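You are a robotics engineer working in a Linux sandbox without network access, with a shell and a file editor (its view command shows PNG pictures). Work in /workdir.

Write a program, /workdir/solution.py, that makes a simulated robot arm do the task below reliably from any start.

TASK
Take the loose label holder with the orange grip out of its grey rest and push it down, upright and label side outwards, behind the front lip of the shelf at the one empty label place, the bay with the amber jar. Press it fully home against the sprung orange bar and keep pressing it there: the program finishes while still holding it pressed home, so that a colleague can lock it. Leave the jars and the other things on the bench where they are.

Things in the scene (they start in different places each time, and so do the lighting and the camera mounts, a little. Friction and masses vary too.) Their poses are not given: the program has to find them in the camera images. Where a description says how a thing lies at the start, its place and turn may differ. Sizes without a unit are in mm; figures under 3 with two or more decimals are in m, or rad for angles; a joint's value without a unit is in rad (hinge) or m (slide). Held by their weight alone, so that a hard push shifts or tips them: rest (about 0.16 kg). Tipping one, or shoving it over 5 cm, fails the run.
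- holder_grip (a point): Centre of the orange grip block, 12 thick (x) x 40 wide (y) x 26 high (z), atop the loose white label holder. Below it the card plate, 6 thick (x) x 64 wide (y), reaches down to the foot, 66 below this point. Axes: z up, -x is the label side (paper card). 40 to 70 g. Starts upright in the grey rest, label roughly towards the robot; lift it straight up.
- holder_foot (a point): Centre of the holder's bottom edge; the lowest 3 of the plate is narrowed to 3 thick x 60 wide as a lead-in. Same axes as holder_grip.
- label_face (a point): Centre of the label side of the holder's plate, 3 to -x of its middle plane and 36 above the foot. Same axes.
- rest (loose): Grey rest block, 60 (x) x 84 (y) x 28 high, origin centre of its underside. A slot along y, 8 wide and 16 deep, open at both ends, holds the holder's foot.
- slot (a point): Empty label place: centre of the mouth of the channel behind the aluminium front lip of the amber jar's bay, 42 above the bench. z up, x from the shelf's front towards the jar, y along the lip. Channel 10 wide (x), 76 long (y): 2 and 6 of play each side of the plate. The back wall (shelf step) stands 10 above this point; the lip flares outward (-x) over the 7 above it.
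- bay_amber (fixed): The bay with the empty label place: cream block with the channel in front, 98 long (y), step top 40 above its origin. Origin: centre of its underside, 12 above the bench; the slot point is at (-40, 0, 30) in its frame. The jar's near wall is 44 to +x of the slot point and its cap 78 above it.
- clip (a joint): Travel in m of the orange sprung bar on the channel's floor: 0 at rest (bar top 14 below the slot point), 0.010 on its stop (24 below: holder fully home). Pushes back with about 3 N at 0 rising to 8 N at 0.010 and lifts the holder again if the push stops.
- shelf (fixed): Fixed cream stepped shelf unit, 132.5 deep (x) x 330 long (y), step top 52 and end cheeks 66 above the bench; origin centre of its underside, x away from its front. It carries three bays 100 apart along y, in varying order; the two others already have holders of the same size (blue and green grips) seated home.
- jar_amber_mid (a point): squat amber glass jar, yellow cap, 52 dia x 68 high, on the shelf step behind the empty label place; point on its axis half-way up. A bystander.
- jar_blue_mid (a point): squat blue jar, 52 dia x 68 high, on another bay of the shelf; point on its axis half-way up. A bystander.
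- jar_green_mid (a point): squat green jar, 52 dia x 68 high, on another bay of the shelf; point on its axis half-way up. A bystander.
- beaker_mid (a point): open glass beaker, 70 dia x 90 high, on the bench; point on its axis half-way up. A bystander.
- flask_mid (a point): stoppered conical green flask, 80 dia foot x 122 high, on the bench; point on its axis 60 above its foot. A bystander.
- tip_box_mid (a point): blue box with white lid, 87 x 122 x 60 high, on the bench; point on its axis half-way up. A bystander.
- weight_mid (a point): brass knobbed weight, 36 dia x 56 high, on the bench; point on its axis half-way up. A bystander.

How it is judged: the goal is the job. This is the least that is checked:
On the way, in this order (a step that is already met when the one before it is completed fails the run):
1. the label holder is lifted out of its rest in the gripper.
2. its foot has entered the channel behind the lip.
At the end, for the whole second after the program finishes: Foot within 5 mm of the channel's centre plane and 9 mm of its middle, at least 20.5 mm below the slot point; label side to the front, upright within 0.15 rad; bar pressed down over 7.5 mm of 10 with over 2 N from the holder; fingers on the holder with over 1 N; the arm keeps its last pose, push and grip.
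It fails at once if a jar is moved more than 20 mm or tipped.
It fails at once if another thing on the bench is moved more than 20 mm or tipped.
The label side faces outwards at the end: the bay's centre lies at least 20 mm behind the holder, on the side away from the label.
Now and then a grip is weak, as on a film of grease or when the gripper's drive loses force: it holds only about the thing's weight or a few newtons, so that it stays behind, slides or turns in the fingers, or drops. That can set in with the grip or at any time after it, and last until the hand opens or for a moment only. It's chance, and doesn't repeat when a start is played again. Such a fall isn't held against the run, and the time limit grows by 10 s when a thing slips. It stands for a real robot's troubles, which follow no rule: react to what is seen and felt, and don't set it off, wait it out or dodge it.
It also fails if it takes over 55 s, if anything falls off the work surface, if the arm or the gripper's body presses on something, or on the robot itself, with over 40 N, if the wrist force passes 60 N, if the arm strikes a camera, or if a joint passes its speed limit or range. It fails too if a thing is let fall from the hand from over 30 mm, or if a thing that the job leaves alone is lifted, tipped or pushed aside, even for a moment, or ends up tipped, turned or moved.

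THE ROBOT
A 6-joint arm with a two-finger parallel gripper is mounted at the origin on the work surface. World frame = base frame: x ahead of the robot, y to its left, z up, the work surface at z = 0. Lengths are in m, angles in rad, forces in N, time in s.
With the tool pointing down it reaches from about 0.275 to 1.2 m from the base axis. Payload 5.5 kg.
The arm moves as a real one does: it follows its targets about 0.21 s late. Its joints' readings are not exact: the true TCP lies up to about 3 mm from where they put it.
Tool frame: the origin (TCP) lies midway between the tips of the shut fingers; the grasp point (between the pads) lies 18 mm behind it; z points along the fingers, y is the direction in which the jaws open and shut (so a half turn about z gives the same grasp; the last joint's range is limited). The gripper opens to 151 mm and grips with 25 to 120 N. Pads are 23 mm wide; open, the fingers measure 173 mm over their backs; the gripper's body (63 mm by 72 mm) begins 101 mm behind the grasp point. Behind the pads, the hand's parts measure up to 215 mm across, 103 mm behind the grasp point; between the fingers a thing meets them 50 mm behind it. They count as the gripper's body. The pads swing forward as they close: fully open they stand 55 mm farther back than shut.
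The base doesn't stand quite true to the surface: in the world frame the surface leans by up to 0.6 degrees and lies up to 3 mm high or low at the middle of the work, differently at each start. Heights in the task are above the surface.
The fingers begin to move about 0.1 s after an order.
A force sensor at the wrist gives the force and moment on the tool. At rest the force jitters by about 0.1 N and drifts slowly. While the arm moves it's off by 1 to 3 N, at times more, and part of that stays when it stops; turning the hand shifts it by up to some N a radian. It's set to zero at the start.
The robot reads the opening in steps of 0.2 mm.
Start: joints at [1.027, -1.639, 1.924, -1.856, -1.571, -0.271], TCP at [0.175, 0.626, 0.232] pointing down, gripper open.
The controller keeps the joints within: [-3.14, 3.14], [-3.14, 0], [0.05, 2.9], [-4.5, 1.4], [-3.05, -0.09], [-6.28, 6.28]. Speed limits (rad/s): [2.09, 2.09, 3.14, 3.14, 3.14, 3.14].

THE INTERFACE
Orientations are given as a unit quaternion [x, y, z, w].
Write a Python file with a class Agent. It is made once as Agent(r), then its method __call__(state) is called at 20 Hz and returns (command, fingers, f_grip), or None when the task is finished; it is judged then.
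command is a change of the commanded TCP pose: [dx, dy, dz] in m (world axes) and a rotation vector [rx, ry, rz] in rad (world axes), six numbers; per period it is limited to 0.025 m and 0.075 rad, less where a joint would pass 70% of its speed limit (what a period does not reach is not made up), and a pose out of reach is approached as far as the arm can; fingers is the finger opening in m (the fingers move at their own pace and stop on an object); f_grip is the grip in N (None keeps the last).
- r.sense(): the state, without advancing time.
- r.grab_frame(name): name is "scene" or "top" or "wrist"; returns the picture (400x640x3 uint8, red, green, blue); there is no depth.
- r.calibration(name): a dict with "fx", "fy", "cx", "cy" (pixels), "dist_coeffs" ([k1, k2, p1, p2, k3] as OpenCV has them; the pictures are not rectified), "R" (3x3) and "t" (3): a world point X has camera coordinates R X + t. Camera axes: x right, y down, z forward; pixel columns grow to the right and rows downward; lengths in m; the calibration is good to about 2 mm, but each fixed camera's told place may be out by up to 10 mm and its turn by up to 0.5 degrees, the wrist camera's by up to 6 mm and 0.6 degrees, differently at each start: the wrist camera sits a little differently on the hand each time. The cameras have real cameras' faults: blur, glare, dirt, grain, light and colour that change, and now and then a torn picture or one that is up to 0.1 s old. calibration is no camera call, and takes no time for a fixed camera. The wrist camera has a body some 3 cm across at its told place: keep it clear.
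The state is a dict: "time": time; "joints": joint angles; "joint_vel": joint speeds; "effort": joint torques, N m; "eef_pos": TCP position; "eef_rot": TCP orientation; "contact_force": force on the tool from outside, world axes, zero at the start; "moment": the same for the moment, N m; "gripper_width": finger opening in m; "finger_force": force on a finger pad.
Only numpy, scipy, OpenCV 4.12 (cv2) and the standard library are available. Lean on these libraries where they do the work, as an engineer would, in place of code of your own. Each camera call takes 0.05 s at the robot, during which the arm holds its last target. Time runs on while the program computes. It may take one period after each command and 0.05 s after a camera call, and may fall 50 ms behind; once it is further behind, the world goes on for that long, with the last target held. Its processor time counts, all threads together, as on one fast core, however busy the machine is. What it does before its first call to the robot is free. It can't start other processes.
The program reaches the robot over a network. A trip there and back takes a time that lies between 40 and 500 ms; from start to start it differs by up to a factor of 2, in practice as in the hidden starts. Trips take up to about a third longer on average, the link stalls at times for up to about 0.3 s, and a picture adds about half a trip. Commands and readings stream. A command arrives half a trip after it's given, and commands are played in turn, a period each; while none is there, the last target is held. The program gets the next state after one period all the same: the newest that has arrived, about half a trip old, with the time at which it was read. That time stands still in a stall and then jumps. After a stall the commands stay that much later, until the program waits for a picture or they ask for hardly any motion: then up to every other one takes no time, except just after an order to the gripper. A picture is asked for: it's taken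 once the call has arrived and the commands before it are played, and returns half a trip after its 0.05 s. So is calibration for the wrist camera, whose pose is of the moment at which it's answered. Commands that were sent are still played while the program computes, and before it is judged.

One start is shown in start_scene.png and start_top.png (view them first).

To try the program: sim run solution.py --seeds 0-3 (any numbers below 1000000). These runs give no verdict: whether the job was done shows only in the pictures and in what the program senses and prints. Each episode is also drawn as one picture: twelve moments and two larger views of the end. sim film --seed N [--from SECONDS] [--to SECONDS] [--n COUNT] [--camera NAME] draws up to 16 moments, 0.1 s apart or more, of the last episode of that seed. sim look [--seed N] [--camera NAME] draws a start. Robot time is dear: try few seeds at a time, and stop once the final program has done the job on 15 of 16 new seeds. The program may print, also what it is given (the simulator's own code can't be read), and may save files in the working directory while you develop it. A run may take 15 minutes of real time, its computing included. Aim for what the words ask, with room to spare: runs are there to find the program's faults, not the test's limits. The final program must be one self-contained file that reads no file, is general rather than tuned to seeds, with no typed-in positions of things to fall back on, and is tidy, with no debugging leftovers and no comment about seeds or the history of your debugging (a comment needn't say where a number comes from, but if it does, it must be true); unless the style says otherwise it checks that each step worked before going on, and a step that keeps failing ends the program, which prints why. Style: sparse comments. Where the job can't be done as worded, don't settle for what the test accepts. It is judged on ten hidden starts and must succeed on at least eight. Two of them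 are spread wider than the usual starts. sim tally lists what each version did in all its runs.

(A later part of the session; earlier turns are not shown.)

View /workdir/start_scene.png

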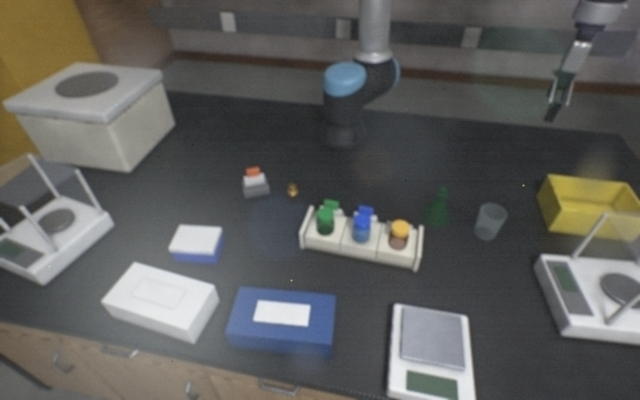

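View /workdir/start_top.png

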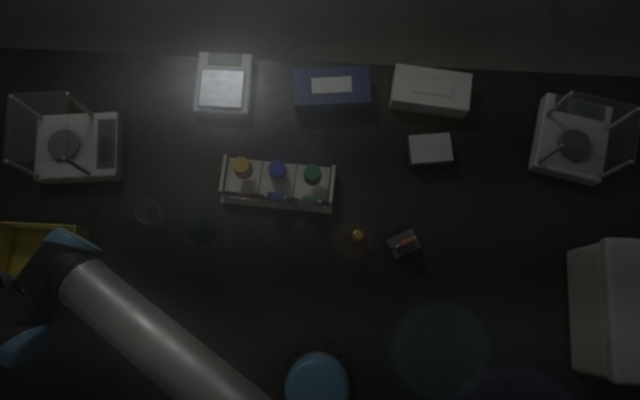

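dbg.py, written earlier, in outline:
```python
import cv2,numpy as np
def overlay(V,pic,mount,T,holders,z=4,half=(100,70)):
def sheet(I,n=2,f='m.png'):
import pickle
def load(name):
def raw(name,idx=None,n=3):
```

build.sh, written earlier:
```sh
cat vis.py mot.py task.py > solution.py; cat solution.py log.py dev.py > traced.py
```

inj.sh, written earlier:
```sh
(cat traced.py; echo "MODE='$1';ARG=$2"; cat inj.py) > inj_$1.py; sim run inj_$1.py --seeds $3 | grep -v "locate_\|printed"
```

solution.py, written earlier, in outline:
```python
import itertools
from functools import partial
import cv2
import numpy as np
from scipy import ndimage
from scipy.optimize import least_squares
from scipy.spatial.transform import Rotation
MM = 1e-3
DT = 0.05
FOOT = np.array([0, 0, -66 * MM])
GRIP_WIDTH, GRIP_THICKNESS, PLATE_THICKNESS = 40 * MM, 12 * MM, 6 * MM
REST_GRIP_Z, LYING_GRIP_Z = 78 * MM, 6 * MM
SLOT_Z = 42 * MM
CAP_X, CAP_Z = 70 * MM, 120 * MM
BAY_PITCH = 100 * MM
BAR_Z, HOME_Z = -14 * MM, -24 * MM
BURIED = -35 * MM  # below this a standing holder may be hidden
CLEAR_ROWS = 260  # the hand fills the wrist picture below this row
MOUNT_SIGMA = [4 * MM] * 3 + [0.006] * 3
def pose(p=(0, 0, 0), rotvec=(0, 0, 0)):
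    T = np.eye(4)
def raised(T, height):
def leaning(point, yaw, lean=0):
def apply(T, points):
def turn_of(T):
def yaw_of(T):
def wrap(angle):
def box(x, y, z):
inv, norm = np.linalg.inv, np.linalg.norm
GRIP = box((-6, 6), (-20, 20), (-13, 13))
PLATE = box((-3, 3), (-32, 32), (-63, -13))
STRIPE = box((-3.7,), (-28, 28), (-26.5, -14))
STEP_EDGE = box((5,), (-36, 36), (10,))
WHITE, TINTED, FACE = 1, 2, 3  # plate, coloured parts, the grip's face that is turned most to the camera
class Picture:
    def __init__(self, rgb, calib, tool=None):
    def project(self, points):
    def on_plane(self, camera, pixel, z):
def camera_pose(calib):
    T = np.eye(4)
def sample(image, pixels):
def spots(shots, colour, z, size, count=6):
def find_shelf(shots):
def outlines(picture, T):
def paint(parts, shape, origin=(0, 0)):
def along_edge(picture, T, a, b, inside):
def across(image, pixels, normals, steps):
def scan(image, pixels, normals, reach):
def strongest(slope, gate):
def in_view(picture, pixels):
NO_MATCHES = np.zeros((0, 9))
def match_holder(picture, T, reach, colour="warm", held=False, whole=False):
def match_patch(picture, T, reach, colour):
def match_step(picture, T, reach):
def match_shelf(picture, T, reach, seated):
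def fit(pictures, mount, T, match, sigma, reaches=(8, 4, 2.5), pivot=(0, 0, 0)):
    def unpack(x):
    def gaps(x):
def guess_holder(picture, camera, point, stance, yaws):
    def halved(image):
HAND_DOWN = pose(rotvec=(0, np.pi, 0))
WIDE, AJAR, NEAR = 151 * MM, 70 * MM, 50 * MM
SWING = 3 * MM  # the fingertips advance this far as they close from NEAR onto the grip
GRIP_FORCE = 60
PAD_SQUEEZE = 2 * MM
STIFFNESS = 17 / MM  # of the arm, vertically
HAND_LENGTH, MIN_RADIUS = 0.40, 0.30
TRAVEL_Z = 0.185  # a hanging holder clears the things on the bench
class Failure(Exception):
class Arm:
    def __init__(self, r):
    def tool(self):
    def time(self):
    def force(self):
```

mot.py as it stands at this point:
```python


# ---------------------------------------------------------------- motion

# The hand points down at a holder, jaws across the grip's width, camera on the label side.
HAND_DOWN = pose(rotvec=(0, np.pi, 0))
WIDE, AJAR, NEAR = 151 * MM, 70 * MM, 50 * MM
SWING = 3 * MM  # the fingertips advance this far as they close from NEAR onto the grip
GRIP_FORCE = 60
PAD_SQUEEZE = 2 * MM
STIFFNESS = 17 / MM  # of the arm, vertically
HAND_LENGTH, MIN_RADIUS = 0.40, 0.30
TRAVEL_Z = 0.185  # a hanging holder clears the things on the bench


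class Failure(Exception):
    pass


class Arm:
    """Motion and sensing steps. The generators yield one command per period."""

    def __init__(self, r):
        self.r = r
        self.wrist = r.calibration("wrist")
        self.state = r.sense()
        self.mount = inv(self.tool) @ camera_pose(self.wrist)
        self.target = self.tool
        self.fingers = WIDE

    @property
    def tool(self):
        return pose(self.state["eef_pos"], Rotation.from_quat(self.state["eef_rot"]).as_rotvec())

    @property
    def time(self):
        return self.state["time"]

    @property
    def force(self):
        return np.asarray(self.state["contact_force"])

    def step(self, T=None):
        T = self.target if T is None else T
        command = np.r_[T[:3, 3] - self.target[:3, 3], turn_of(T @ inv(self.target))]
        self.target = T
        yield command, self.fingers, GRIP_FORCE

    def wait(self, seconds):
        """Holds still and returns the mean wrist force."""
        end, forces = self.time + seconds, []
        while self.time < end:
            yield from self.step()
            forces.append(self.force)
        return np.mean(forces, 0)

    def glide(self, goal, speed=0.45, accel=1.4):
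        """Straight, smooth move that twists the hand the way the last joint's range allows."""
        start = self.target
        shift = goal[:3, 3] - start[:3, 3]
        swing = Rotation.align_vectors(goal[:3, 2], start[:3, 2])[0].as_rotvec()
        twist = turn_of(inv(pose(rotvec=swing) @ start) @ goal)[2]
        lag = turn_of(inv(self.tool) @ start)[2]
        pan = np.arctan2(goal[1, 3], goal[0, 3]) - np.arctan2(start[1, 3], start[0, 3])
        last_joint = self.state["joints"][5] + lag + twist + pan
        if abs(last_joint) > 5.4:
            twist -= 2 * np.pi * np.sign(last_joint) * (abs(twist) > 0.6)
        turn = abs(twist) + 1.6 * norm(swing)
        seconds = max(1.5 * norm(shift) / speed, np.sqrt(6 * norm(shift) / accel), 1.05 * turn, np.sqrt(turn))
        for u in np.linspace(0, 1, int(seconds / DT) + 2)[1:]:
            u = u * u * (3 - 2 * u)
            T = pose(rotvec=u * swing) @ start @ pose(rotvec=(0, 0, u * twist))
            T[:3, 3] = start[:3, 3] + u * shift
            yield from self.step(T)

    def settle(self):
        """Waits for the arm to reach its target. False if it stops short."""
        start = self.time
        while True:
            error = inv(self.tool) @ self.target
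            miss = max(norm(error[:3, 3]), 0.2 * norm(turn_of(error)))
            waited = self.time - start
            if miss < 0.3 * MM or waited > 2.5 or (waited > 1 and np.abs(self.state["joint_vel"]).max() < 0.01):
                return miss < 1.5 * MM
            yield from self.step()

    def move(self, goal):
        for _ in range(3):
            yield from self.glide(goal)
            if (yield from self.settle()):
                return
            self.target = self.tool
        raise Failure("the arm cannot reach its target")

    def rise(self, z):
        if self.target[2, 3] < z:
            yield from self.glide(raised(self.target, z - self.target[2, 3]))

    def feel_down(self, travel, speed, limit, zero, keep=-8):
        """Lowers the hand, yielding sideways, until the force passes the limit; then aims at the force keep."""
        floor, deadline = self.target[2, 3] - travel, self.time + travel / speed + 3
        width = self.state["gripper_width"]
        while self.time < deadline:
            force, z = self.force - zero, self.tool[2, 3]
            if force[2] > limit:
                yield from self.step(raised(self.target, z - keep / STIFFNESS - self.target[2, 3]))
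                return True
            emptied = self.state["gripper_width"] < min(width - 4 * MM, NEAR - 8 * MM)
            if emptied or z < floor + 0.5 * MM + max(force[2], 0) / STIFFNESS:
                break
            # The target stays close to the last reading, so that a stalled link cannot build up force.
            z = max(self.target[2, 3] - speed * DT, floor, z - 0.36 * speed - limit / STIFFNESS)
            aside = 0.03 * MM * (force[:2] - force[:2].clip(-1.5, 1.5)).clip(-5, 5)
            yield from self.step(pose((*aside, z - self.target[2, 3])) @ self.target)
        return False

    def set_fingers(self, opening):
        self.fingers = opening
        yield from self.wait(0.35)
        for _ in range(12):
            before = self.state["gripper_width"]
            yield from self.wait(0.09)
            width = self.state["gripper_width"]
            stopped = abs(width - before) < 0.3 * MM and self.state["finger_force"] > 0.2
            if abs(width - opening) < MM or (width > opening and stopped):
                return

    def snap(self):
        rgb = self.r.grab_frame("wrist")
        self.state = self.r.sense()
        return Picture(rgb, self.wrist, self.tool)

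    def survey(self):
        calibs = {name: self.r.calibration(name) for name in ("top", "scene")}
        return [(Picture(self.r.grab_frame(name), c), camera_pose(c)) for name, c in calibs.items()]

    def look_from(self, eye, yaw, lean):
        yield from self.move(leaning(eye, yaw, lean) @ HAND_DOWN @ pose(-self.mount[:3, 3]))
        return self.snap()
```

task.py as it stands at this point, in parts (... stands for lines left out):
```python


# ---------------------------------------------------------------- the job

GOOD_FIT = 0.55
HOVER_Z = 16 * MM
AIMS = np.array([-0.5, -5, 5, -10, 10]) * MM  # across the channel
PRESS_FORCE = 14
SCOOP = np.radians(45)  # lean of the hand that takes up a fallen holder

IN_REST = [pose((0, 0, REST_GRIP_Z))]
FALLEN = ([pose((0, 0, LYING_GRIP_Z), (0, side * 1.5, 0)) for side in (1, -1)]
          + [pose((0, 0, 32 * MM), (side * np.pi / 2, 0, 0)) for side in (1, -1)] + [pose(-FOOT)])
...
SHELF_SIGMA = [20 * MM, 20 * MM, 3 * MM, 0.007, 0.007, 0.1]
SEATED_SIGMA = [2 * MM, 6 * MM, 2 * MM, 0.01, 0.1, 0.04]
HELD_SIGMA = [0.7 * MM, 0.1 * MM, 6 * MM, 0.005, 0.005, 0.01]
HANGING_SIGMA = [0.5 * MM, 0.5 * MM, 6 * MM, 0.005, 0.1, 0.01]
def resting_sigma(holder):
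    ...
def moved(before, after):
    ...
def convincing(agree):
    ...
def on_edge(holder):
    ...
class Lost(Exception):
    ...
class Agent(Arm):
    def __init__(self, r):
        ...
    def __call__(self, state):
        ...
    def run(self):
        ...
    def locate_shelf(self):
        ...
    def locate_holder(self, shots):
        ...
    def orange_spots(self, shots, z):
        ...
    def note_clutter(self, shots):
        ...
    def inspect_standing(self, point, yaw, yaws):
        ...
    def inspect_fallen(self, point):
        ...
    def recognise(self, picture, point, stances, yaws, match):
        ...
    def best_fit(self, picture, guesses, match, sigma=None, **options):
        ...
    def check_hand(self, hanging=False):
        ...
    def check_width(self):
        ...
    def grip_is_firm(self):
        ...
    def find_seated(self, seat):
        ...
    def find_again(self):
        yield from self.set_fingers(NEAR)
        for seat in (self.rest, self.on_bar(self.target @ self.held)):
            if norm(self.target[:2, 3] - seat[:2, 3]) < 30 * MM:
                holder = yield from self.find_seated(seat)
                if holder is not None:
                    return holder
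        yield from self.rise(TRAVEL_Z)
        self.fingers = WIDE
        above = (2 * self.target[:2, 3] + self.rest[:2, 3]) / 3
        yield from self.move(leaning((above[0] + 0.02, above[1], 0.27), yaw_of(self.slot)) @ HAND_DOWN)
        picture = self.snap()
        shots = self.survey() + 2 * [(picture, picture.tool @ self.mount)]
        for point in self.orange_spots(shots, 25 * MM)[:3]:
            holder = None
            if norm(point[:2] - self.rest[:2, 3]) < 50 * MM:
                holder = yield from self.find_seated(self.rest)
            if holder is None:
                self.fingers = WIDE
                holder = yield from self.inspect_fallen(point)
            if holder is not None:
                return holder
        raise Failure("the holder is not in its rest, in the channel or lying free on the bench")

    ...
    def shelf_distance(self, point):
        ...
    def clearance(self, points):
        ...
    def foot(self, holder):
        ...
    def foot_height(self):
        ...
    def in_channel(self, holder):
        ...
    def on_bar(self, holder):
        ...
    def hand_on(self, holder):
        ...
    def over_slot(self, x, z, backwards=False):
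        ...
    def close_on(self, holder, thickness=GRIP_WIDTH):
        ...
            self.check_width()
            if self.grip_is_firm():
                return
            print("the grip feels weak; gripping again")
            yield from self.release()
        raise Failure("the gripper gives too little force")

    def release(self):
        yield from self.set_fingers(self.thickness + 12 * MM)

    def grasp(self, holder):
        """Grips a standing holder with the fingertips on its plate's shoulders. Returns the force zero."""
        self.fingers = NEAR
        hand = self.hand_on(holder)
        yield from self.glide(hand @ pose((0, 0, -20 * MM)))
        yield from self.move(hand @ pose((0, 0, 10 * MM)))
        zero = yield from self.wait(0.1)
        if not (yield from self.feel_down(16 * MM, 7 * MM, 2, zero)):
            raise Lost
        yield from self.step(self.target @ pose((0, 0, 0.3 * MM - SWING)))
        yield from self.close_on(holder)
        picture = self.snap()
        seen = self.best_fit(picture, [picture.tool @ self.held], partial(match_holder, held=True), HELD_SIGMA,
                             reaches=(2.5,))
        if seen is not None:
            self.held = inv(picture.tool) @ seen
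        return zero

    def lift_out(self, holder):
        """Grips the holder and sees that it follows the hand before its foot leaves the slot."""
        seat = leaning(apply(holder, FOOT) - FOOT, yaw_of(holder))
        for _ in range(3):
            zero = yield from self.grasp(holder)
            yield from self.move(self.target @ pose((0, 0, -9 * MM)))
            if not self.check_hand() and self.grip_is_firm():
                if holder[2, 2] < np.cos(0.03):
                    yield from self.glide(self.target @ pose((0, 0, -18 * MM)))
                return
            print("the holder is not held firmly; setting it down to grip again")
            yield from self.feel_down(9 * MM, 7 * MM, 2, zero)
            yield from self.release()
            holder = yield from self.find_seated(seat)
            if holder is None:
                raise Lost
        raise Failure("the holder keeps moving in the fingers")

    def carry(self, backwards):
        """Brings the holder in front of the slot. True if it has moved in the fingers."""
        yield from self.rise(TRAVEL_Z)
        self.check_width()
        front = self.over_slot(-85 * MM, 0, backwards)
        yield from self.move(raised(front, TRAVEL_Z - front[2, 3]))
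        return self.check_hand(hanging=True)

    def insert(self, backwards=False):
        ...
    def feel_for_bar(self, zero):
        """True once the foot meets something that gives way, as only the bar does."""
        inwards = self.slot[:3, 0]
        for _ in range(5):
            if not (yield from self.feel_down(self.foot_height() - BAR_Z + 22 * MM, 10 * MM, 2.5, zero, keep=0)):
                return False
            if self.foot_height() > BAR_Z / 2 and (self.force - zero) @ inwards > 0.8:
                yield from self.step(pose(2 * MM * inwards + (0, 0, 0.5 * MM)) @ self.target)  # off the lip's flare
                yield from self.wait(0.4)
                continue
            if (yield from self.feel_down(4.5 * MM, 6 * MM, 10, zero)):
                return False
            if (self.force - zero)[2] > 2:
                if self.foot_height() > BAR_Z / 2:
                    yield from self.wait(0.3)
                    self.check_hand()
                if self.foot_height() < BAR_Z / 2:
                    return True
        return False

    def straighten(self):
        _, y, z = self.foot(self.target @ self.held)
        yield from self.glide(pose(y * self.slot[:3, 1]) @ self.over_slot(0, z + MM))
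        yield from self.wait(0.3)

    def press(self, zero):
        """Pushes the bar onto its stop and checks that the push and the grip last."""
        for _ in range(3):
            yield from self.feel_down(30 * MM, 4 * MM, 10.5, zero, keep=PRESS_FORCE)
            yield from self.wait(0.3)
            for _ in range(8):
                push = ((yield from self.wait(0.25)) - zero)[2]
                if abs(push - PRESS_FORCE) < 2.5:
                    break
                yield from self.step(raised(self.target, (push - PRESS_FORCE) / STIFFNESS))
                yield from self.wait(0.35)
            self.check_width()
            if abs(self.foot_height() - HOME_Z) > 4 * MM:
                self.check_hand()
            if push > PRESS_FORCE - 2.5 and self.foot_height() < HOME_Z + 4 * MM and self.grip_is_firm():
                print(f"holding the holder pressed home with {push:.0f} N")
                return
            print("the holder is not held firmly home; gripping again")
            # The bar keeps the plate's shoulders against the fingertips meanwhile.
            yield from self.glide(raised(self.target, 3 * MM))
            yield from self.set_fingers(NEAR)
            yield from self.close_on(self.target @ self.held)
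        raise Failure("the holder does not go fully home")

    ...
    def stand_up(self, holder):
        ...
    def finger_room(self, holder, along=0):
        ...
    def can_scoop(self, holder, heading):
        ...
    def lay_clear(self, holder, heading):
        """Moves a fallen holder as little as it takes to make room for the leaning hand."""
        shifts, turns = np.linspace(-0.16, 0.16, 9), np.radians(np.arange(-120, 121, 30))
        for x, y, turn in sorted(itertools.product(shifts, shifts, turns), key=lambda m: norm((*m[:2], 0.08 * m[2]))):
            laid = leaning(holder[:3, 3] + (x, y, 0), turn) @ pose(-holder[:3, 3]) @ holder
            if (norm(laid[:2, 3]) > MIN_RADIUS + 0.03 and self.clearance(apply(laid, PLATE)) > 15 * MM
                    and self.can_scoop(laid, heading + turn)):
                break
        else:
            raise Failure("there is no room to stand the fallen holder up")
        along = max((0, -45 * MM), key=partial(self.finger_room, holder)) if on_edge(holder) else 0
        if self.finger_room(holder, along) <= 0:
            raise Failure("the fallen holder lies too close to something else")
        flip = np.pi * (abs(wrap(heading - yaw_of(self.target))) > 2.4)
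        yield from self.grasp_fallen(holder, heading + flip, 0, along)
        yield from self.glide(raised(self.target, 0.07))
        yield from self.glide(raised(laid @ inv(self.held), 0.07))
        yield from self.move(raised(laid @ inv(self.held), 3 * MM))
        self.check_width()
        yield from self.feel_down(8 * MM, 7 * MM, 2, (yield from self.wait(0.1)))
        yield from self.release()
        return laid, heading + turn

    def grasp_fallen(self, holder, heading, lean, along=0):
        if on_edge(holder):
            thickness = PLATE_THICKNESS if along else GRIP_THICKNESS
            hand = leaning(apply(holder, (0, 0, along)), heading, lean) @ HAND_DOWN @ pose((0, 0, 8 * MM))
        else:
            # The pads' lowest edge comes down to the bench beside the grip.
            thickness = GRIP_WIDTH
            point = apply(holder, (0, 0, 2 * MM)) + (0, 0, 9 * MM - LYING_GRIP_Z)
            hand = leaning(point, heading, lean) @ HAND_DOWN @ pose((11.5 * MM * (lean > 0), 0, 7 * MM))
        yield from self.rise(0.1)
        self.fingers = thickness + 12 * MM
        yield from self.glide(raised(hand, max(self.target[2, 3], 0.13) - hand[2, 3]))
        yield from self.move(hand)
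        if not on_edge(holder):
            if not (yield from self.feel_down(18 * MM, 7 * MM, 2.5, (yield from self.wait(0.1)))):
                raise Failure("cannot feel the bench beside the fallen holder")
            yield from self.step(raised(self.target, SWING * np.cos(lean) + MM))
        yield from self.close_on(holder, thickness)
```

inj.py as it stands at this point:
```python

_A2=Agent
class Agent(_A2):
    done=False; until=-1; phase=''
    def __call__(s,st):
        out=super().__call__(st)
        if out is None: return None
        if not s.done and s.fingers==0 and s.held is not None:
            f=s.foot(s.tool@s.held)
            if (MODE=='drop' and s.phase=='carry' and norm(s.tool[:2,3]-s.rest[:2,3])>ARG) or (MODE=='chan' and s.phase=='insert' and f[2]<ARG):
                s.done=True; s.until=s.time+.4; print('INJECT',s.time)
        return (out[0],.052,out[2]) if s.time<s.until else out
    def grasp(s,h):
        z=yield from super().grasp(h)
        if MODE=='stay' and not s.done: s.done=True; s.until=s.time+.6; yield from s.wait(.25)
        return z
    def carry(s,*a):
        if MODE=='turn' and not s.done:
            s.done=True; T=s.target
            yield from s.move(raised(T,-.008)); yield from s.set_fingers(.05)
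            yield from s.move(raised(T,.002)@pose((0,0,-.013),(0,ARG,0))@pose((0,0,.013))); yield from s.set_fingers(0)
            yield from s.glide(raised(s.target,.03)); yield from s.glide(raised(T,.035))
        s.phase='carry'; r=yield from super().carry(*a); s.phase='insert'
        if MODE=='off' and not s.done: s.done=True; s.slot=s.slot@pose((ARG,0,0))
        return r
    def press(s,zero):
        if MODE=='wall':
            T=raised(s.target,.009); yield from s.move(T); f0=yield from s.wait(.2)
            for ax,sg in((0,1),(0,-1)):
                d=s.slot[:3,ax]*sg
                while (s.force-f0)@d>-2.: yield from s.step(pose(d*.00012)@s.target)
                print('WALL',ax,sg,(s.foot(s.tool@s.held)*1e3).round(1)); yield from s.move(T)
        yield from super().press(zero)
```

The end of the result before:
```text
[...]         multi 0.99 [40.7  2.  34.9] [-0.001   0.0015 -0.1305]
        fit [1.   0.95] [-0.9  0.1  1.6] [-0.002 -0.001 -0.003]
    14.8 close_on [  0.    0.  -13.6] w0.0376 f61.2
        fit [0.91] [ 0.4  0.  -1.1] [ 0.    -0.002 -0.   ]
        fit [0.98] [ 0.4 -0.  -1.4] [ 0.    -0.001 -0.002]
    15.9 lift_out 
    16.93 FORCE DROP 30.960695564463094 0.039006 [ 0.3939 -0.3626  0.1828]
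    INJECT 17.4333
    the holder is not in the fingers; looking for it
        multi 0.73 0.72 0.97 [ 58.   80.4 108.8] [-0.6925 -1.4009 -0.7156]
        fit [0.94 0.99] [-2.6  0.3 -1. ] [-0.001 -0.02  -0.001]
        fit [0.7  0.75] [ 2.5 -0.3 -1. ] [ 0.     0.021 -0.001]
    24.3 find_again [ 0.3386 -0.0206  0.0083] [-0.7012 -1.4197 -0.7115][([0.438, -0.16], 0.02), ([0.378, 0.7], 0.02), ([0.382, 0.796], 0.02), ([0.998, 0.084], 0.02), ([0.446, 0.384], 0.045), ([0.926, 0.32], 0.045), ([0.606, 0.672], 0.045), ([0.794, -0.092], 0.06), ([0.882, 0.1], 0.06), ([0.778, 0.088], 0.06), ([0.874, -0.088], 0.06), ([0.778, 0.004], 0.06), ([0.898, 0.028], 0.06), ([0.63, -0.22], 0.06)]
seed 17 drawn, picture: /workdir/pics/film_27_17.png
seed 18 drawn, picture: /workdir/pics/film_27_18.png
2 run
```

```bash
cd /workdir; sim film --seed 18 --from 24 --to 28.4 --n 12 --camera wrist; (cat traced.py; cat <<'E'
_A2=Agent
class Agent(_A2):
    def insert(s,backwards=False):
        yield from s.carry(False)
        for x in (-8,-6.5,-5,-3.5,-2.5,2,3):
            yield from s.move(s.over_slot(x*MM,.012)); zero=yield from s.wait(.1)
            L=[]
            for c in s.feel_down(.019,.01,5,zero):
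                yield c
                if norm(s.force-zero)>1: L.append('%s%s'%((s.foot(s.tool@s.held)*1e3)[::2].round(1),(s.force-zero)[::2].round(1)))
            print('AIM',x,*L[:7]); yield from s.glide(s.over_slot(x*MM,.012))
        return (yield from super().insert())
E
) > map.py; sim run map.py --seeds 17 | grep "AIM\|seed\|press\|insert"; ls -t pics | head -3
```

```text
picture: /workdir/pics/part_0_18.png
seed 17: ran (51.43 s, 0.28 s of it while the program computed)
    AIM -8 [-8.   3.8][0.7 0.9] [-7.9  3.4][1.3 1.2] [-7.7  3.1][1.5 1.8] [-7.6  2.7][2.  2.2] [-7.5  2.2][2.7 2.9] [-7.3  1.8][3.2 3.4] [-7.2  1.4][3.7 3.8]
    AIM -6.5 [-6.4  1.4][0.8 1.2] [-6.4  1.3][0.8 1.4] [-6.2  0.6][2.  2.4] [-6.   0.2][2.5 2.9] [-5.9 -0.2][2.9 3.1] [-5.8 -0.5][3.3 3.7] [-5.7 -0.8][3.5 4.1]
    AIM -5 [-5.  -0.6][0.9 0.9] [-4.8 -1.1][1.4 1.4] [-4.7 -1.5][2.  1.8] [-4.6 -1.9][2.2 2.3] [-4.5 -2.2][3.  2.8] [-4.3 -2.7][3.6 3.4] [-4.2 -3. ][3.7 3.8]
    AIM -3.5 [-3.4 -3. ][1.3 0.6] [-3.4 -3.4][0.4 5.5] [-3.  -3.6][-1.5 12.1]
    AIM -2.5 [-2.4 -5.1][0.9 1.3] [-2.3 -5.5][1.5 1.8] [-2.2 -5.9][1.9 1.9] [-2.1 -6.2][2.  0.8] [-2.1 -6.3][1.8 3.9]
    AIM 2
    AIM 3 [3.  3.4][-1.6  1.4] [2.8 2.8][-1.1  0.1] [2.8 2.2][-1.2  0.3] [2.8 1.7][-1.   0.3] [ 2.8 -0.8][-1.1  0.3] [ 2.8 -1.2][-1.2  0.2] [ 2.8 -2.3][-1.1  0.2]
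    47.6 insert foot [ -0.2  -0.1 -21.4] F [-0.5  0.5  4.8]
    holding the holder pressed home with 15 N
    50.0 press foot [  0.3  -0.2 -27.6] F [-2.9  2.2 14.5]
seed 17 drawn, picture: /workdir/pics/film_28_17.png
film_28_17.png
part_0_18.png
film_27_18.png
```

View /workdir/pics/part_0_18.png

View /workdir/pics/film_27_18.png

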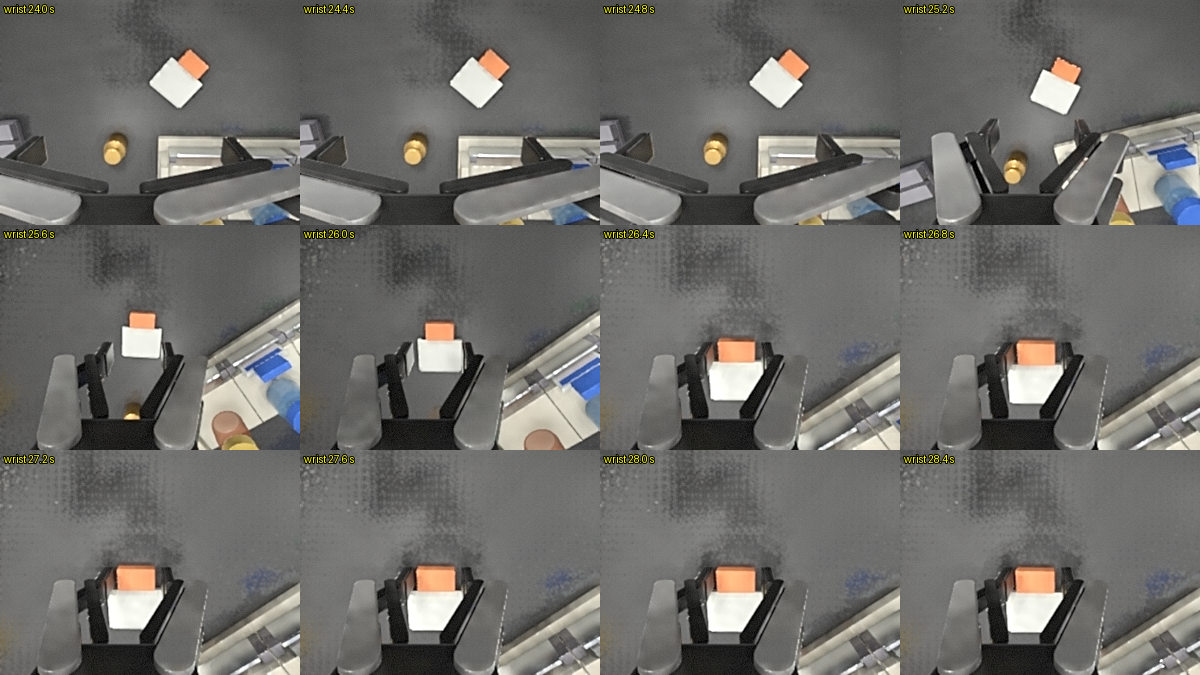

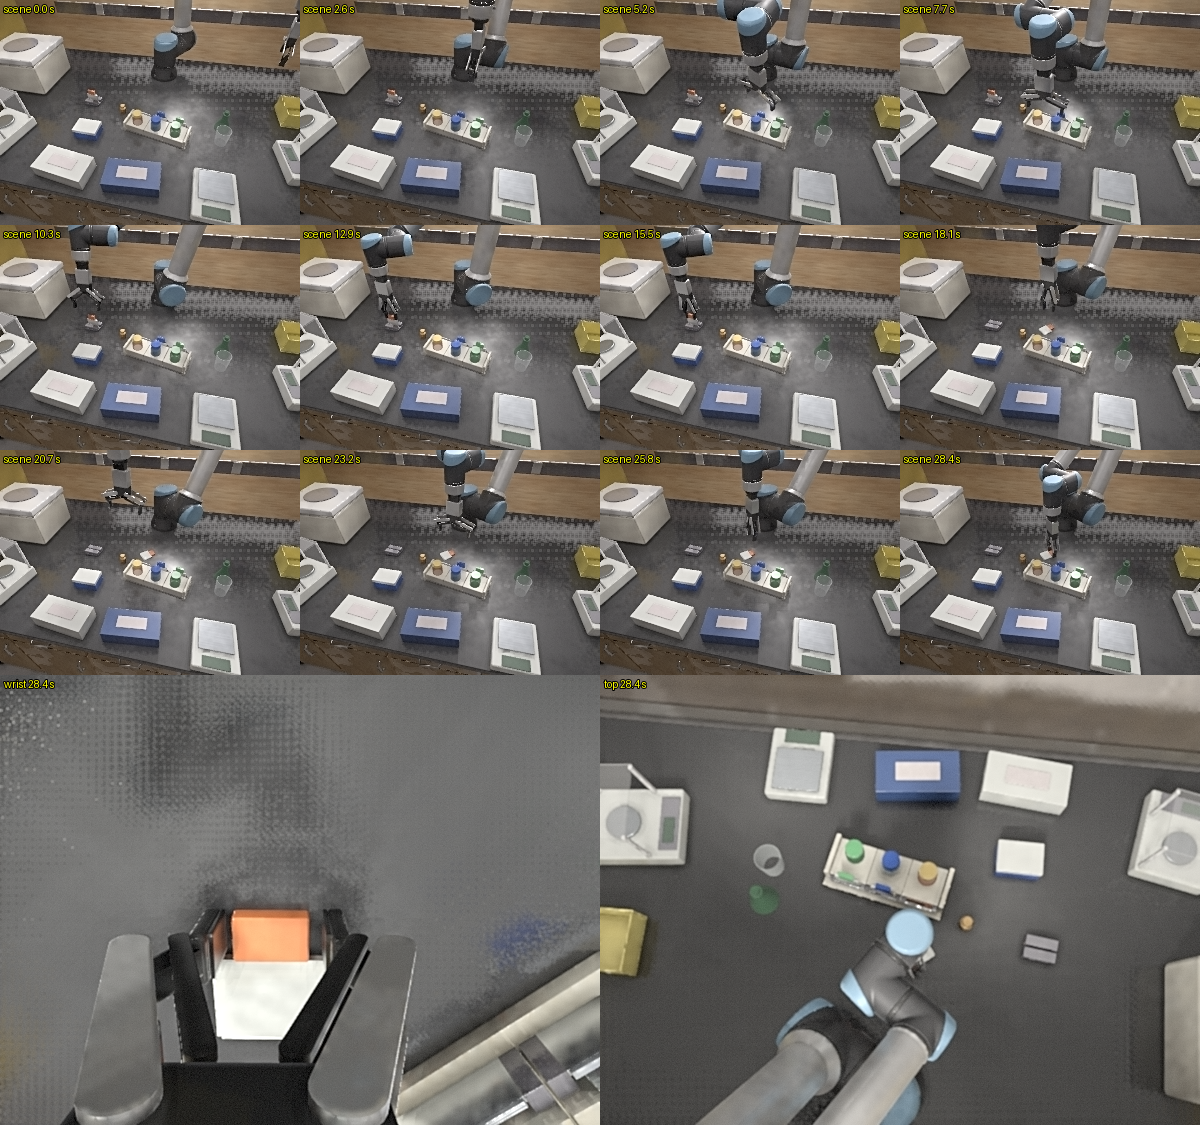

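```bash
cd /workdir; python3 - <<'E'
s=open('mot.py').read()
s=s.replace("STIFFNESS = 17 / MM  # of the arm, vertically\n","STIFFNESS, STIFFNESS_RADIUS = 17 / MM, 0.55  # vertically; the arm is stiffer nearer its base\n")
a=s.index("    def feel_down(");b=s.index("    def set_fingers(")
s=s[:a]+'''    def feel_down(self, travel, speed, limit, zero, keep=-8):
        """Lowers the hand, yielding sideways, until the force passes the limit; then aims at the force keep."""
        speed *= min(1, STIFFNESS / self.stiffness)
        floor, deadline = self.target[2, 3] - travel, self.time + travel / speed + 3
        width = self.state["gripper_width"]
        while self.time < deadline:
            force, z = self.force - zero, self.tool[2, 3]
            if force[2] > limit:
                yield from self.step(raised(self.target, z - keep / self.stiffness - self.target[2, 3]))
                return True
            emptied = self.fingers == 0 and self.state["gripper_width"] < width - 4 * MM
            if emptied or z < floor + 0.5 * MM + max(force[2], 0) / self.stiffness:
                break
            # The target stays close to the last reading, so that a stalled link cannot build up force.
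            z = max(self.target[2, 3] - speed * DT, floor, z - 0.33 * speed - max(force[2], 0) / self.stiffness)
            aside = 0.03 * MM * (force[:2] - force[:2].clip(-1.5, 1.5)).clip(-5, 5)
            yield from self.step(pose((*aside, z - self.target[2, 3])) @ self.target)
        return False

'''+s[b:]
s=s.replace('''    def step(''','''    @property
    def stiffness(self):
        return STIFFNESS * STIFFNESS_RADIUS / norm(self.target[:2, 3])

    def step(''')
s=s.replace("z - 0.33 * speed - max(force[2], 0) / self.stiffness","z - 0.33 * speed - limit / self.stiffness")
open('mot.py','w').write(s)
s=open('task.py').read()
s=s.replace("/ STIFFNESS","/ self.stiffness").replace("[-0.5, -5, 5, -10, 10]","[0, -5, 6, -10, 12]").replace("HOVER_Z = 16","HOVER_Z = 15")
a=s.index("            if self.foot_height() > BAR_Z / 2 and (self.force");b=s.index("    def straighten")
s=s[:a]+'''            on_lip = self.foot_height() > BAR_Z + 5 * MM and (self.force - zero) @ inwards > 0.8
            if not on_lip and (yield from self.feel_down(4 * MM, 6 * MM, 10, zero)):
                on_lip = BAR_Z + 4 * MM < self.foot_height() < 2 * MM
                if not on_lip:
                    return False
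            if on_lip:
                yield from self.step(pose(2 * MM * inwards + (0, 0, MM)) @ self.target)
                yield from self.wait(0.45)
            elif (self.force - zero)[2] > 2:
                if self.foot_height() > BAR_Z / 2:
                    yield from self.wait(0.3)
                    self.check_hand()
                if self.foot_height() < BAR_Z / 2:
                    return True
        return False

'''+s[b:]
s=s.replace("feel_down(16 * MM, 7 * MM","feel_down(16 * MM, 6 * MM").replace("hand @ pose((0, 0, 10 * MM))","hand @ pose((0, 0, 11 * MM))").replace("feel_down(9 * MM, 7 * MM","feel_down(9 * MM, 6 * MM")
s=s.replace("(0, 0, 9 * MM - LYING_GRIP_Z)","(0, 0, 6 * MM - LYING_GRIP_Z)").replace("feel_down(18 * MM, 7 * MM, 2.5","feel_down(14 * MM, 4 * MM, 2")
s=s.replace("        yield from self.feel_down(8 * MM, 7 * MM, 2, (yield from self.wait(0.1)))\n","")
open('task.py','w').write(s)
s=open('inj.py').read()
s=s.replace("    def press(s,zero):\n","    def grip_is_firm(s):\n        if MODE=='off' and s.phase=='press': s.phase=''; return False\n        return super().grip_is_firm()\n    def press(s,zero):\n        s.phase='press'\n")
s=s.replace("if (MODE=='drop'","if (MODE=='late' and s.phase=='carry' and abs(f[1])<ARG) or (MODE=='drop'")
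open('inj.py','w').write(s)
E
sed -i "/ex+=str/d" dev.py; sh build.sh; sh inj.sh off -0.004 15 | grep -v "  fit"; sh inj.sh late 0.015 18,19 | grep -v "  fit"; sh inj.sh drop 0.003 20 | grep -v "  fit"
```

```text
seed 15: ran (33.11 s, 0.29 s of it while the program computed)
  peaks (forces smoothed over 0.04 s; joint_speed as a share of its limit): {'wrist_N': 21.7, 'joint_speed': 0.59}
    LOG d/run_218125_6603
        multi 0.95 [37.6 11.1 37.7] [ 0.0043  0.001  -0.3111]
    14.9 close_on [ -0.    0.  -14.6] w0.0376 f61.0
    16.0 lift_out 
    19.4 carry 
    26.3 insert foot [  2.3   0.1 -17.9] F [-0.7 -0.3  4.4]
    the holder is not held firmly home; gripping again
    30.1 close_on [  0.1   0.  -12.4] w0.0378 f62.3
    holding the holder pressed home with 14 N
    31.7 press foot [  2.9   0.4 -24.8] F [-2.4 -0.9 13.5]
seed 15 drawn, picture: /workdir/pics/film_29_15.png
1 run
seed 18: ran (60.4 s, 0.6 s of it while the program computed)
  peaks (forces smoothed over 0.04 s; joint_speed as a share of its limit): {'wrist_N': 18.12, 'joint_speed': 0.52}
    LOG d/run_218153_6079
        multi 1.00 [40.8  2.1 35.1] [-0.001   0.0013 -0.132 ]
    14.7 close_on [  0.    0.  -13.5] w0.0376 f61.0
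    15.8 lift_out 
    INJECT 17.925
    18.18 FORCE DROP 0.0 0.045342 [ 0.3981 -0.0179  0.185 ]
    the holder is not in the fingers; looking for it
        multi 0.17 0.15 0.42 0.37 0.93 [56.4 79.3 87.3] [ 1.5648 -0.1843 -0.1801]
    24.4 find_again [0.4317 0.1627 0.0312] [ 1.5639 -0.1862 -0.1841]
    29.4 close_on [ 0.  0. -8.] w0.0093 f59.7
    33.5 carry 
    35.88 FORCE DROP 8.63128513097763 0.011682 [ 0.4802 -0.0405  0.1148]
    the foot missed the channel; trying again
    the foot missed the channel; trying again
    the foot missed the channel; trying again
    the foot missed the channel; trying again
    the foot missed the channel; trying again
    giving up: the holder's foot does not enter the channel
seed 19: stopped at 55.00 s: out of time (55.0 s, 0.65 s of it while the program computed)
  peaks (forces smoothed over 0.04 s; joint_speed as a share of its limit): {'wrist_N': 12.28, 'joint_speed': 0.53}
    LOG d/run_218153_8948
        multi 0.94 [38.   6.3 34.6] [ 0.0042  0.0024 -0.4046]
    14.0 close_on [  0.    0.  -12.9] w0.0376 f61.0
    15.1 lift_out 
    INJECT 17.4583
    17.66 FORCE DROP 0.0 0.042768 [0.3789 0.0563 0.185 ]
    the holder is not in the fingers; looking for it
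        multi 0.12 0.14 0.10 0.06 0.90 0.92 [55.  85.3 83.7] [ 1.5691 -0.1537 -0.1586]
    23.7 find_again [0.4126 0.2613 0.0294] [ 1.571  -0.1505 -0.1677]
    27.3 close_on [-45.    0.   -7.8] w0.0036 f60.5
    30.0 lay_clear 
    33.6 close_on [ 0.  0. -8.] w0.0093 f59.7
    37.6 carry 
    44.2 insert foot [  0.3  -0.2 -20.8] F [-0.7 -0.3  4.8]
        multi 0.41 0.35 0.45 0.33 0.38 0.79 [20.8  3.3 29.3] [-0.0348 -0.3225 -0.2258]
    48.9 find_seated [0.4424 0.0468 0.0917] [-0.0348 -0.3225 -0.2258]
    48.9 stand_up [0.4424 0.0468 0.0917] [-0.0348 -0.3225 -0.2258]
    53.3 close_on [ -2.1   0.  -14.6] w0.0376 f61.2
    54.6 straighten foot [ -0.1   3.3 -14.4] F [-1.1  0.4 -1.2]
seed 18 drawn, picture: /workdir/pics/film_31_18.png
seed 19 drawn, picture: /workdir/pics/film_31_19.png
2 run
seed 20: stopped at 55.00 s: out of time (55.0 s, 0.62 s of it while the program computed)
  peaks (forces smoothed over 0.04 s; joint_speed as a share of its limit): {'wrist_N': 13.41, 'joint_speed': 0.6}
    LOG d/run_218208_1103
        multi 0.97 [31.8 15.7 35.9] [ 0.0019 -0.0018 -0.2877]
    14.4 close_on [ -0.    0.  -13.7] w0.0376 f61.1
    14.62 FORCE DROP 7.169319815116673 0.039798 [ 0.3475 -0.3066  0.0664]
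    the holder is not held firmly; setting it down to grip again
        multi 0.96 [-0.6  0.3 25.8] [ 0.0011  0.0102 -0.2787]
    19.0 find_seated [ 0.3481 -0.3065  0.0794] [ 0.0011  0.0102 -0.2787]
    22.1 close_on [  0.   0. -13.] w0.0376 f61.2
    22.27 FORCE DROP 7.089663037259015 0.039798 [ 0.348  -0.3064  0.0664]
    the holder is not held firmly; setting it down to grip again
        multi 0.99 [-0.4  0.4 25.7] [-0.0001  0.0014 -0.2691]
    27.0 find_seated [ 0.348  -0.3063  0.0795] [-0.0001  0.0014 -0.2691]
    30.1 close_on [  0.   0. -13.] w0.0376 f61.0
    31.2 lift_out 
    INJECT 32.2333
    32.42 FORCE DROP 0.6167574088249239 0.040392 [ 0.3512 -0.2788  0.1846]
    the holder is not in the fingers; looking for it
        multi 0.23 0.23 0.13 0.20 0.93 [53.8 90.9 86.7] [ 1.5637 -0.2048 -0.1943]
    40.1 find_again [ 0.3959 -0.0822  0.0323] [-0.2744 -2.0923  2.0864]
    45.5 close_on [ 0.  0. -8.] w0.0089 f60.6
    50.3 carry 
seed 20 drawn, picture: /workdir/pics/film_32_20.png
1 run
```

```bash
cd /workdir; python3 - <<'E'
s=open('mot.py').read()
s=s.replace("def glide(self, goal, speed=0.45, accel=1.4):","def glide(self, goal):").replace('''allows."""
        start = self.target
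''','''allows."""
        speed, accel = (0.3, 1.0) if self.fingers == 0 else (0.45, 1.4)
        start = self.target
''')
open('mot.py','w').write(s)
s=open('task.py').read()
a=s.index("        for _ in range(3):\n            yield from self.set_fingers(0)");b=s.index("    def release(")
s=s[:a]+'''        yield from self.grip()

    def grip(self):
        for tries_left in (2, 1, 0):
            yield from self.set_fingers(0)
            self.check_width()
            if self.grip_is_firm() or not tries_left:
                break
            print("the grip feels weak; gripping again")
            yield from self.release()
        if self.state["finger_force"] < 2:
            raise Failure("the gripper gives no force")

'''+s[b:]
a=s.index("        seat = leaning(apply(holder, FOOT)");b=s.index("    def carry(")
s=s[:a]+'''        seat = leaning(apply(holder, FOOT) - FOOT, yaw_of(holder))
        zero = yield from self.grasp(holder)
        for tries_left in (3, 2, 1, 0):
            down = self.target
            yield from self.move(down @ pose((0, 0, -9 * MM)))
            slipped = self.check_hand()
            if not slipped and (self.grip_is_firm() or not tries_left):
                if holder[2, 2] < np.cos(0.03):
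                    yield from self.glide(down @ pose((0, 0, -27 * MM)))
                return
            if not tries_left:
                raise Failure("the holder keeps slipping as it is lifted")
            print("the holder slipped" if slipped else "the grip feels weak", "- setting it down to grip again")
            yield from self.feel_down(8.5 * MM, 8 * MM, 3, zero)
            yield from self.release()
            if slipped:
                holder = yield from self.find_seated(seat)
                if holder is None:
                    raise Lost
                zero = yield from self.grasp(holder)
            else:
                yield from self.grip()

'''+s[b:]
s=s.replace('''grip last."""
        for _ in range(3):''','''grip last."""
        for tries_left in (3, 2, 1, 0):''')
s=s.replace('''            print("the holder is not held firmly home''','''            if not tries_left:
                raise Failure("the holder cannot be held firmly home")
            print("the holder is not held firmly home''').replace('''            yield from self.close_on(self.target @ self.held)
        raise Failure("the holder does not go fully home")
''','''            yield from self.grip()
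''')
s=s.replace('''        yield from self.set_fingers(NEAR)
        for seat in''','''        self.fingers = NEAR
        for seat in''').replace('''30 * MM:
                holder = yield from self.find_seated(seat)''','''30 * MM:
                yield from self.set_fingers(NEAR)
                holder = yield from self.find_seated(seat)''')
open('task.py','w').write(s)
E
sh build.sh; cat > flat.py <<'E'
import sys; sys.path.insert(0,'/workdir')
_A2=Agent
class Agent(_A2):
    done=False
    def locate_shelf(s):
        s.slot,s.middle,s.mount,s.H=pickle.load(open('d/cache_%s.pkl'%s.r.name.split('_')[-1],'rb'))
        shots=s.survey(); s.note_clutter(shots); yield from s.step(); return shots
    def locate_holder(s,shots):
        yield from s.glide(leaning((.45,.1,.2),-.5)@HAND_DOWN); s.fingers=NEAR; yield from s.glide(raised(s.H,.06)@HAND_DOWN); return s.H
    def carry(s,b):
        if not s.done:
            s.done=True; yield from s.rise(.14); T=s.over_slot(-.11,0); p=T[:3,3].copy(); p[2]=.14
            yield from s.move(leaning(p,YAW,LEAN)@HAND_DOWN); yield from s.set_fingers(.05); print('INJECT',s.time); raise Lost
        return (yield from super().carry(b))
E
python3 - <<'E'
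import solution as V,pickle
from solution import *
from dbg import *
for n in ('d/run_218153_6079','d/run_217681_5342','d/run_217020_6504'):
    P,m0=pics(V,n);S,seated=find_shelf(P[:2])
    S1,m,q=fit(P[2:5],m0,S,partial(match_shelf,seated=seated),SHELF_SIGMA+MOUNT_SIGMA,(50,6,4,2.5))
    H=guess_holder(P[5],P[5].tool@m,spots(P[:2],'orange',.078,.025)[0][1],IN_REST[0],np.radians(np.arange(-95,80,10)))[0]
    H=fit(P[5:7],m,H,match_holder,resting_sigma(H))[0]
    pickle.dump((S1,S1@pose((0,sum(p[1,3] for _,p in seated)/3,0)),m,leaning(H[:3,3],yaw_of(H))),open('d/cache_%s.pkl'%n.split('_')[-1],'wb'))
E
cat > flat.sh <<'E'
(cat traced.py; echo "YAW=$1;LEAN=$2"; cat flat.py) > inj_flat.py; sim run inj_flat.py --seeds $3 | grep -v "locate_\|printed"
E
sh flat.sh 0 0.3 17; sh flat.sh 0.6 -0.25 16
```

```text
seed 17: ran (27.66 s, 1.85 s of it while the program computed)
  peaks (forces smoothed over 0.04 s; joint_speed as a share of its limit): {'wrist_N': 17.4, 'joint_speed': 0.63}
    LOG d/run_218287_5342
    7.4 close_on [ -0.    0.  -13.9] w0.0376 f61.0
        fit [1.] [ 0.2 -0.  -1.7] [-0.     0.     0.001]
        fit [1.] [ 0.2 -0.  -0.6] [-0.  0.  0.]
    8.5 lift_out 
    INJECT 11.6417
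    the holder is not in the fingers; looking for it
        multi 0.12 0.14 0.21 0.24 0.22 0.24 0.20 0.19 0.21 0.16 None None
        multi 0.11 0.08 0.11 0.15 0.13 0.14 0.18 0.20 0.14 0.12 None None
        multi 0.25 0.28 0.16 0.25 0.22 0.35 0.35 0.20 0.38 0.19 None None
        multi 0.39 0.24 0.39 0.27 0.25 0.19 0.26 0.24 0.32 0.35 None None
        multi 0.13 0.11 0.06 0.05 0.17 0.14 0.09 0.12 0.18 0.14 None None
        multi 0.04 0.08 0.05 0.03 0.04 0.06 0.18 0.13 0.02 0.01 None None
    giving up: the holder is not in its rest, in the channel or lying free on the bench
seed 17 drawn, picture: /workdir/pics/film_33_17.png
1 run
seed 16: stopped at 65.00 s: out of time (65.0 s, 0.84 s of it while the program computed)
  peaks (forces smoothed over 0.04 s; joint_speed as a share of its limit): {'wrist_N': 21.36, 'joint_speed': 0.63}
    LOG d/run_218315_6504
    7.5 close_on [  0.    0.  -13.9] w0.0376 f61.1
        fit [0.93] [ 0.2  0.  -0.9] [-0.     0.     0.001]
        fit [0.94] [ 0.2  0.  -0.5] [-0.     0.     0.001]
    8.5 lift_out 
    INJECT 12.325
    the holder is not in the fingers; looking for it
        multi 0.80 0.80 0.81 0.77 0.36 0.29 0.36 0.34 0.17 0.29 [ 60.5  89.  106.4] [ 1.6121  0.8079 -1.7271]
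        fit [0.79 0.78] [ 2.6  1.1 -0.4] [-0.012  0.033  0.004]
        fit [0.78 0.85] [-2.3 -1.  -0.4] [ 0.008 -0.032 -0.004]
    18.2 find_again [0.3131 0.0797 0.0101] [ 0.7187 -1.4136  0.7125]
    25.1 close_on [ 2.   0.  -7.1] w0.0368 f61.5
    25.22 FORCE DROP 28.822744488716125 0.03861 [0.3118 0.0781 0.0029]
    28.7 lay_clear 
    35.2 close_on [-9.   0.  -6.7] w0.0364 f61.9
        fit [0.78] [ 0.  -0.1 -0.5] [-0.     0.048  0.   ]
        fit [0.9] [ 0.  -0.1 -0. ] [-0.     0.037 -0.   ]
        multi 0.85 0.38 0.15 0.35 0.00 0.53 0.41 0.13 0.80 0.10 1.00 [-8.8  0.  -6.6] [ 0.0012  0.0469 -0.0778]
    40.8 carry 
    the holder moved in the fingers; allowing for it
    the foot missed the channel; trying again
        fit [0.16] [-0.   0.  -0.3] [-0.  0. -0.]
        fit [0.21] [-0.   0.  -0.2] [-0.  0. -0.]
        multi 0.23 0.35 0.25 0.90 [-14.3   0.1 -12.8] [-0.0004  0.002  -0.0779]
        fit [0.42] [ 0.  -0.1 -0.1] [-0.001 -0.025 -0.   ]
        fit [0.35] [ 0.  -0.1 -0.4] [-0.    -0.025  0.   ]
        multi 0.30 0.97 [-9.   0.1 -6.7] [-0.0015 -0.005  -0.0792]
    47.5 carry 
    the holder moved in the fingers; allowing for it
    54.5 insert foot [ -0.1   0.  -20.7] F [-1.4 -0.3  5. ]
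        multi 0.29 0.74 0.29 0.80 0.31 0.78 [-11.    0.4  26.4] [-0.0082 -0.1684 -0.0776]
    57.6 find_seated [0.505  0.0503 0.0965] [-0.0082 -0.1684 -0.0776]
    57.6 stand_up [0.505  0.0503 0.0965] [-0.0082 -0.1684 -0.0776]
    61.5 close_on [  1.1   0.  -15. ] w0.0374 f61.6
        fit [0.03] [0.2 0.  0.3] [0.    0.    0.001]
    62.5 straighten foot [ -0.2  -0.5 -13.7] F [-2.1  0.4 -1.2]
seed 16 drawn, picture: /workdir/pics/film_34_16.png
1 run
```

```bash
cd /workdir; rm m.png; python3 -c "
from dbg import *
A=load('d/run_218287_5342');B=load('d/run_218315_6504');print(len(A),len(B))
sheet([np.ascontiguousarray(l[1][...,::-1]) for l in [A[4],A[6],A[7],B[7],B[9],B[11],B[13],B[-2],B[-1]]],3)"
```

View /workdir/m.png

```text
13 17
```

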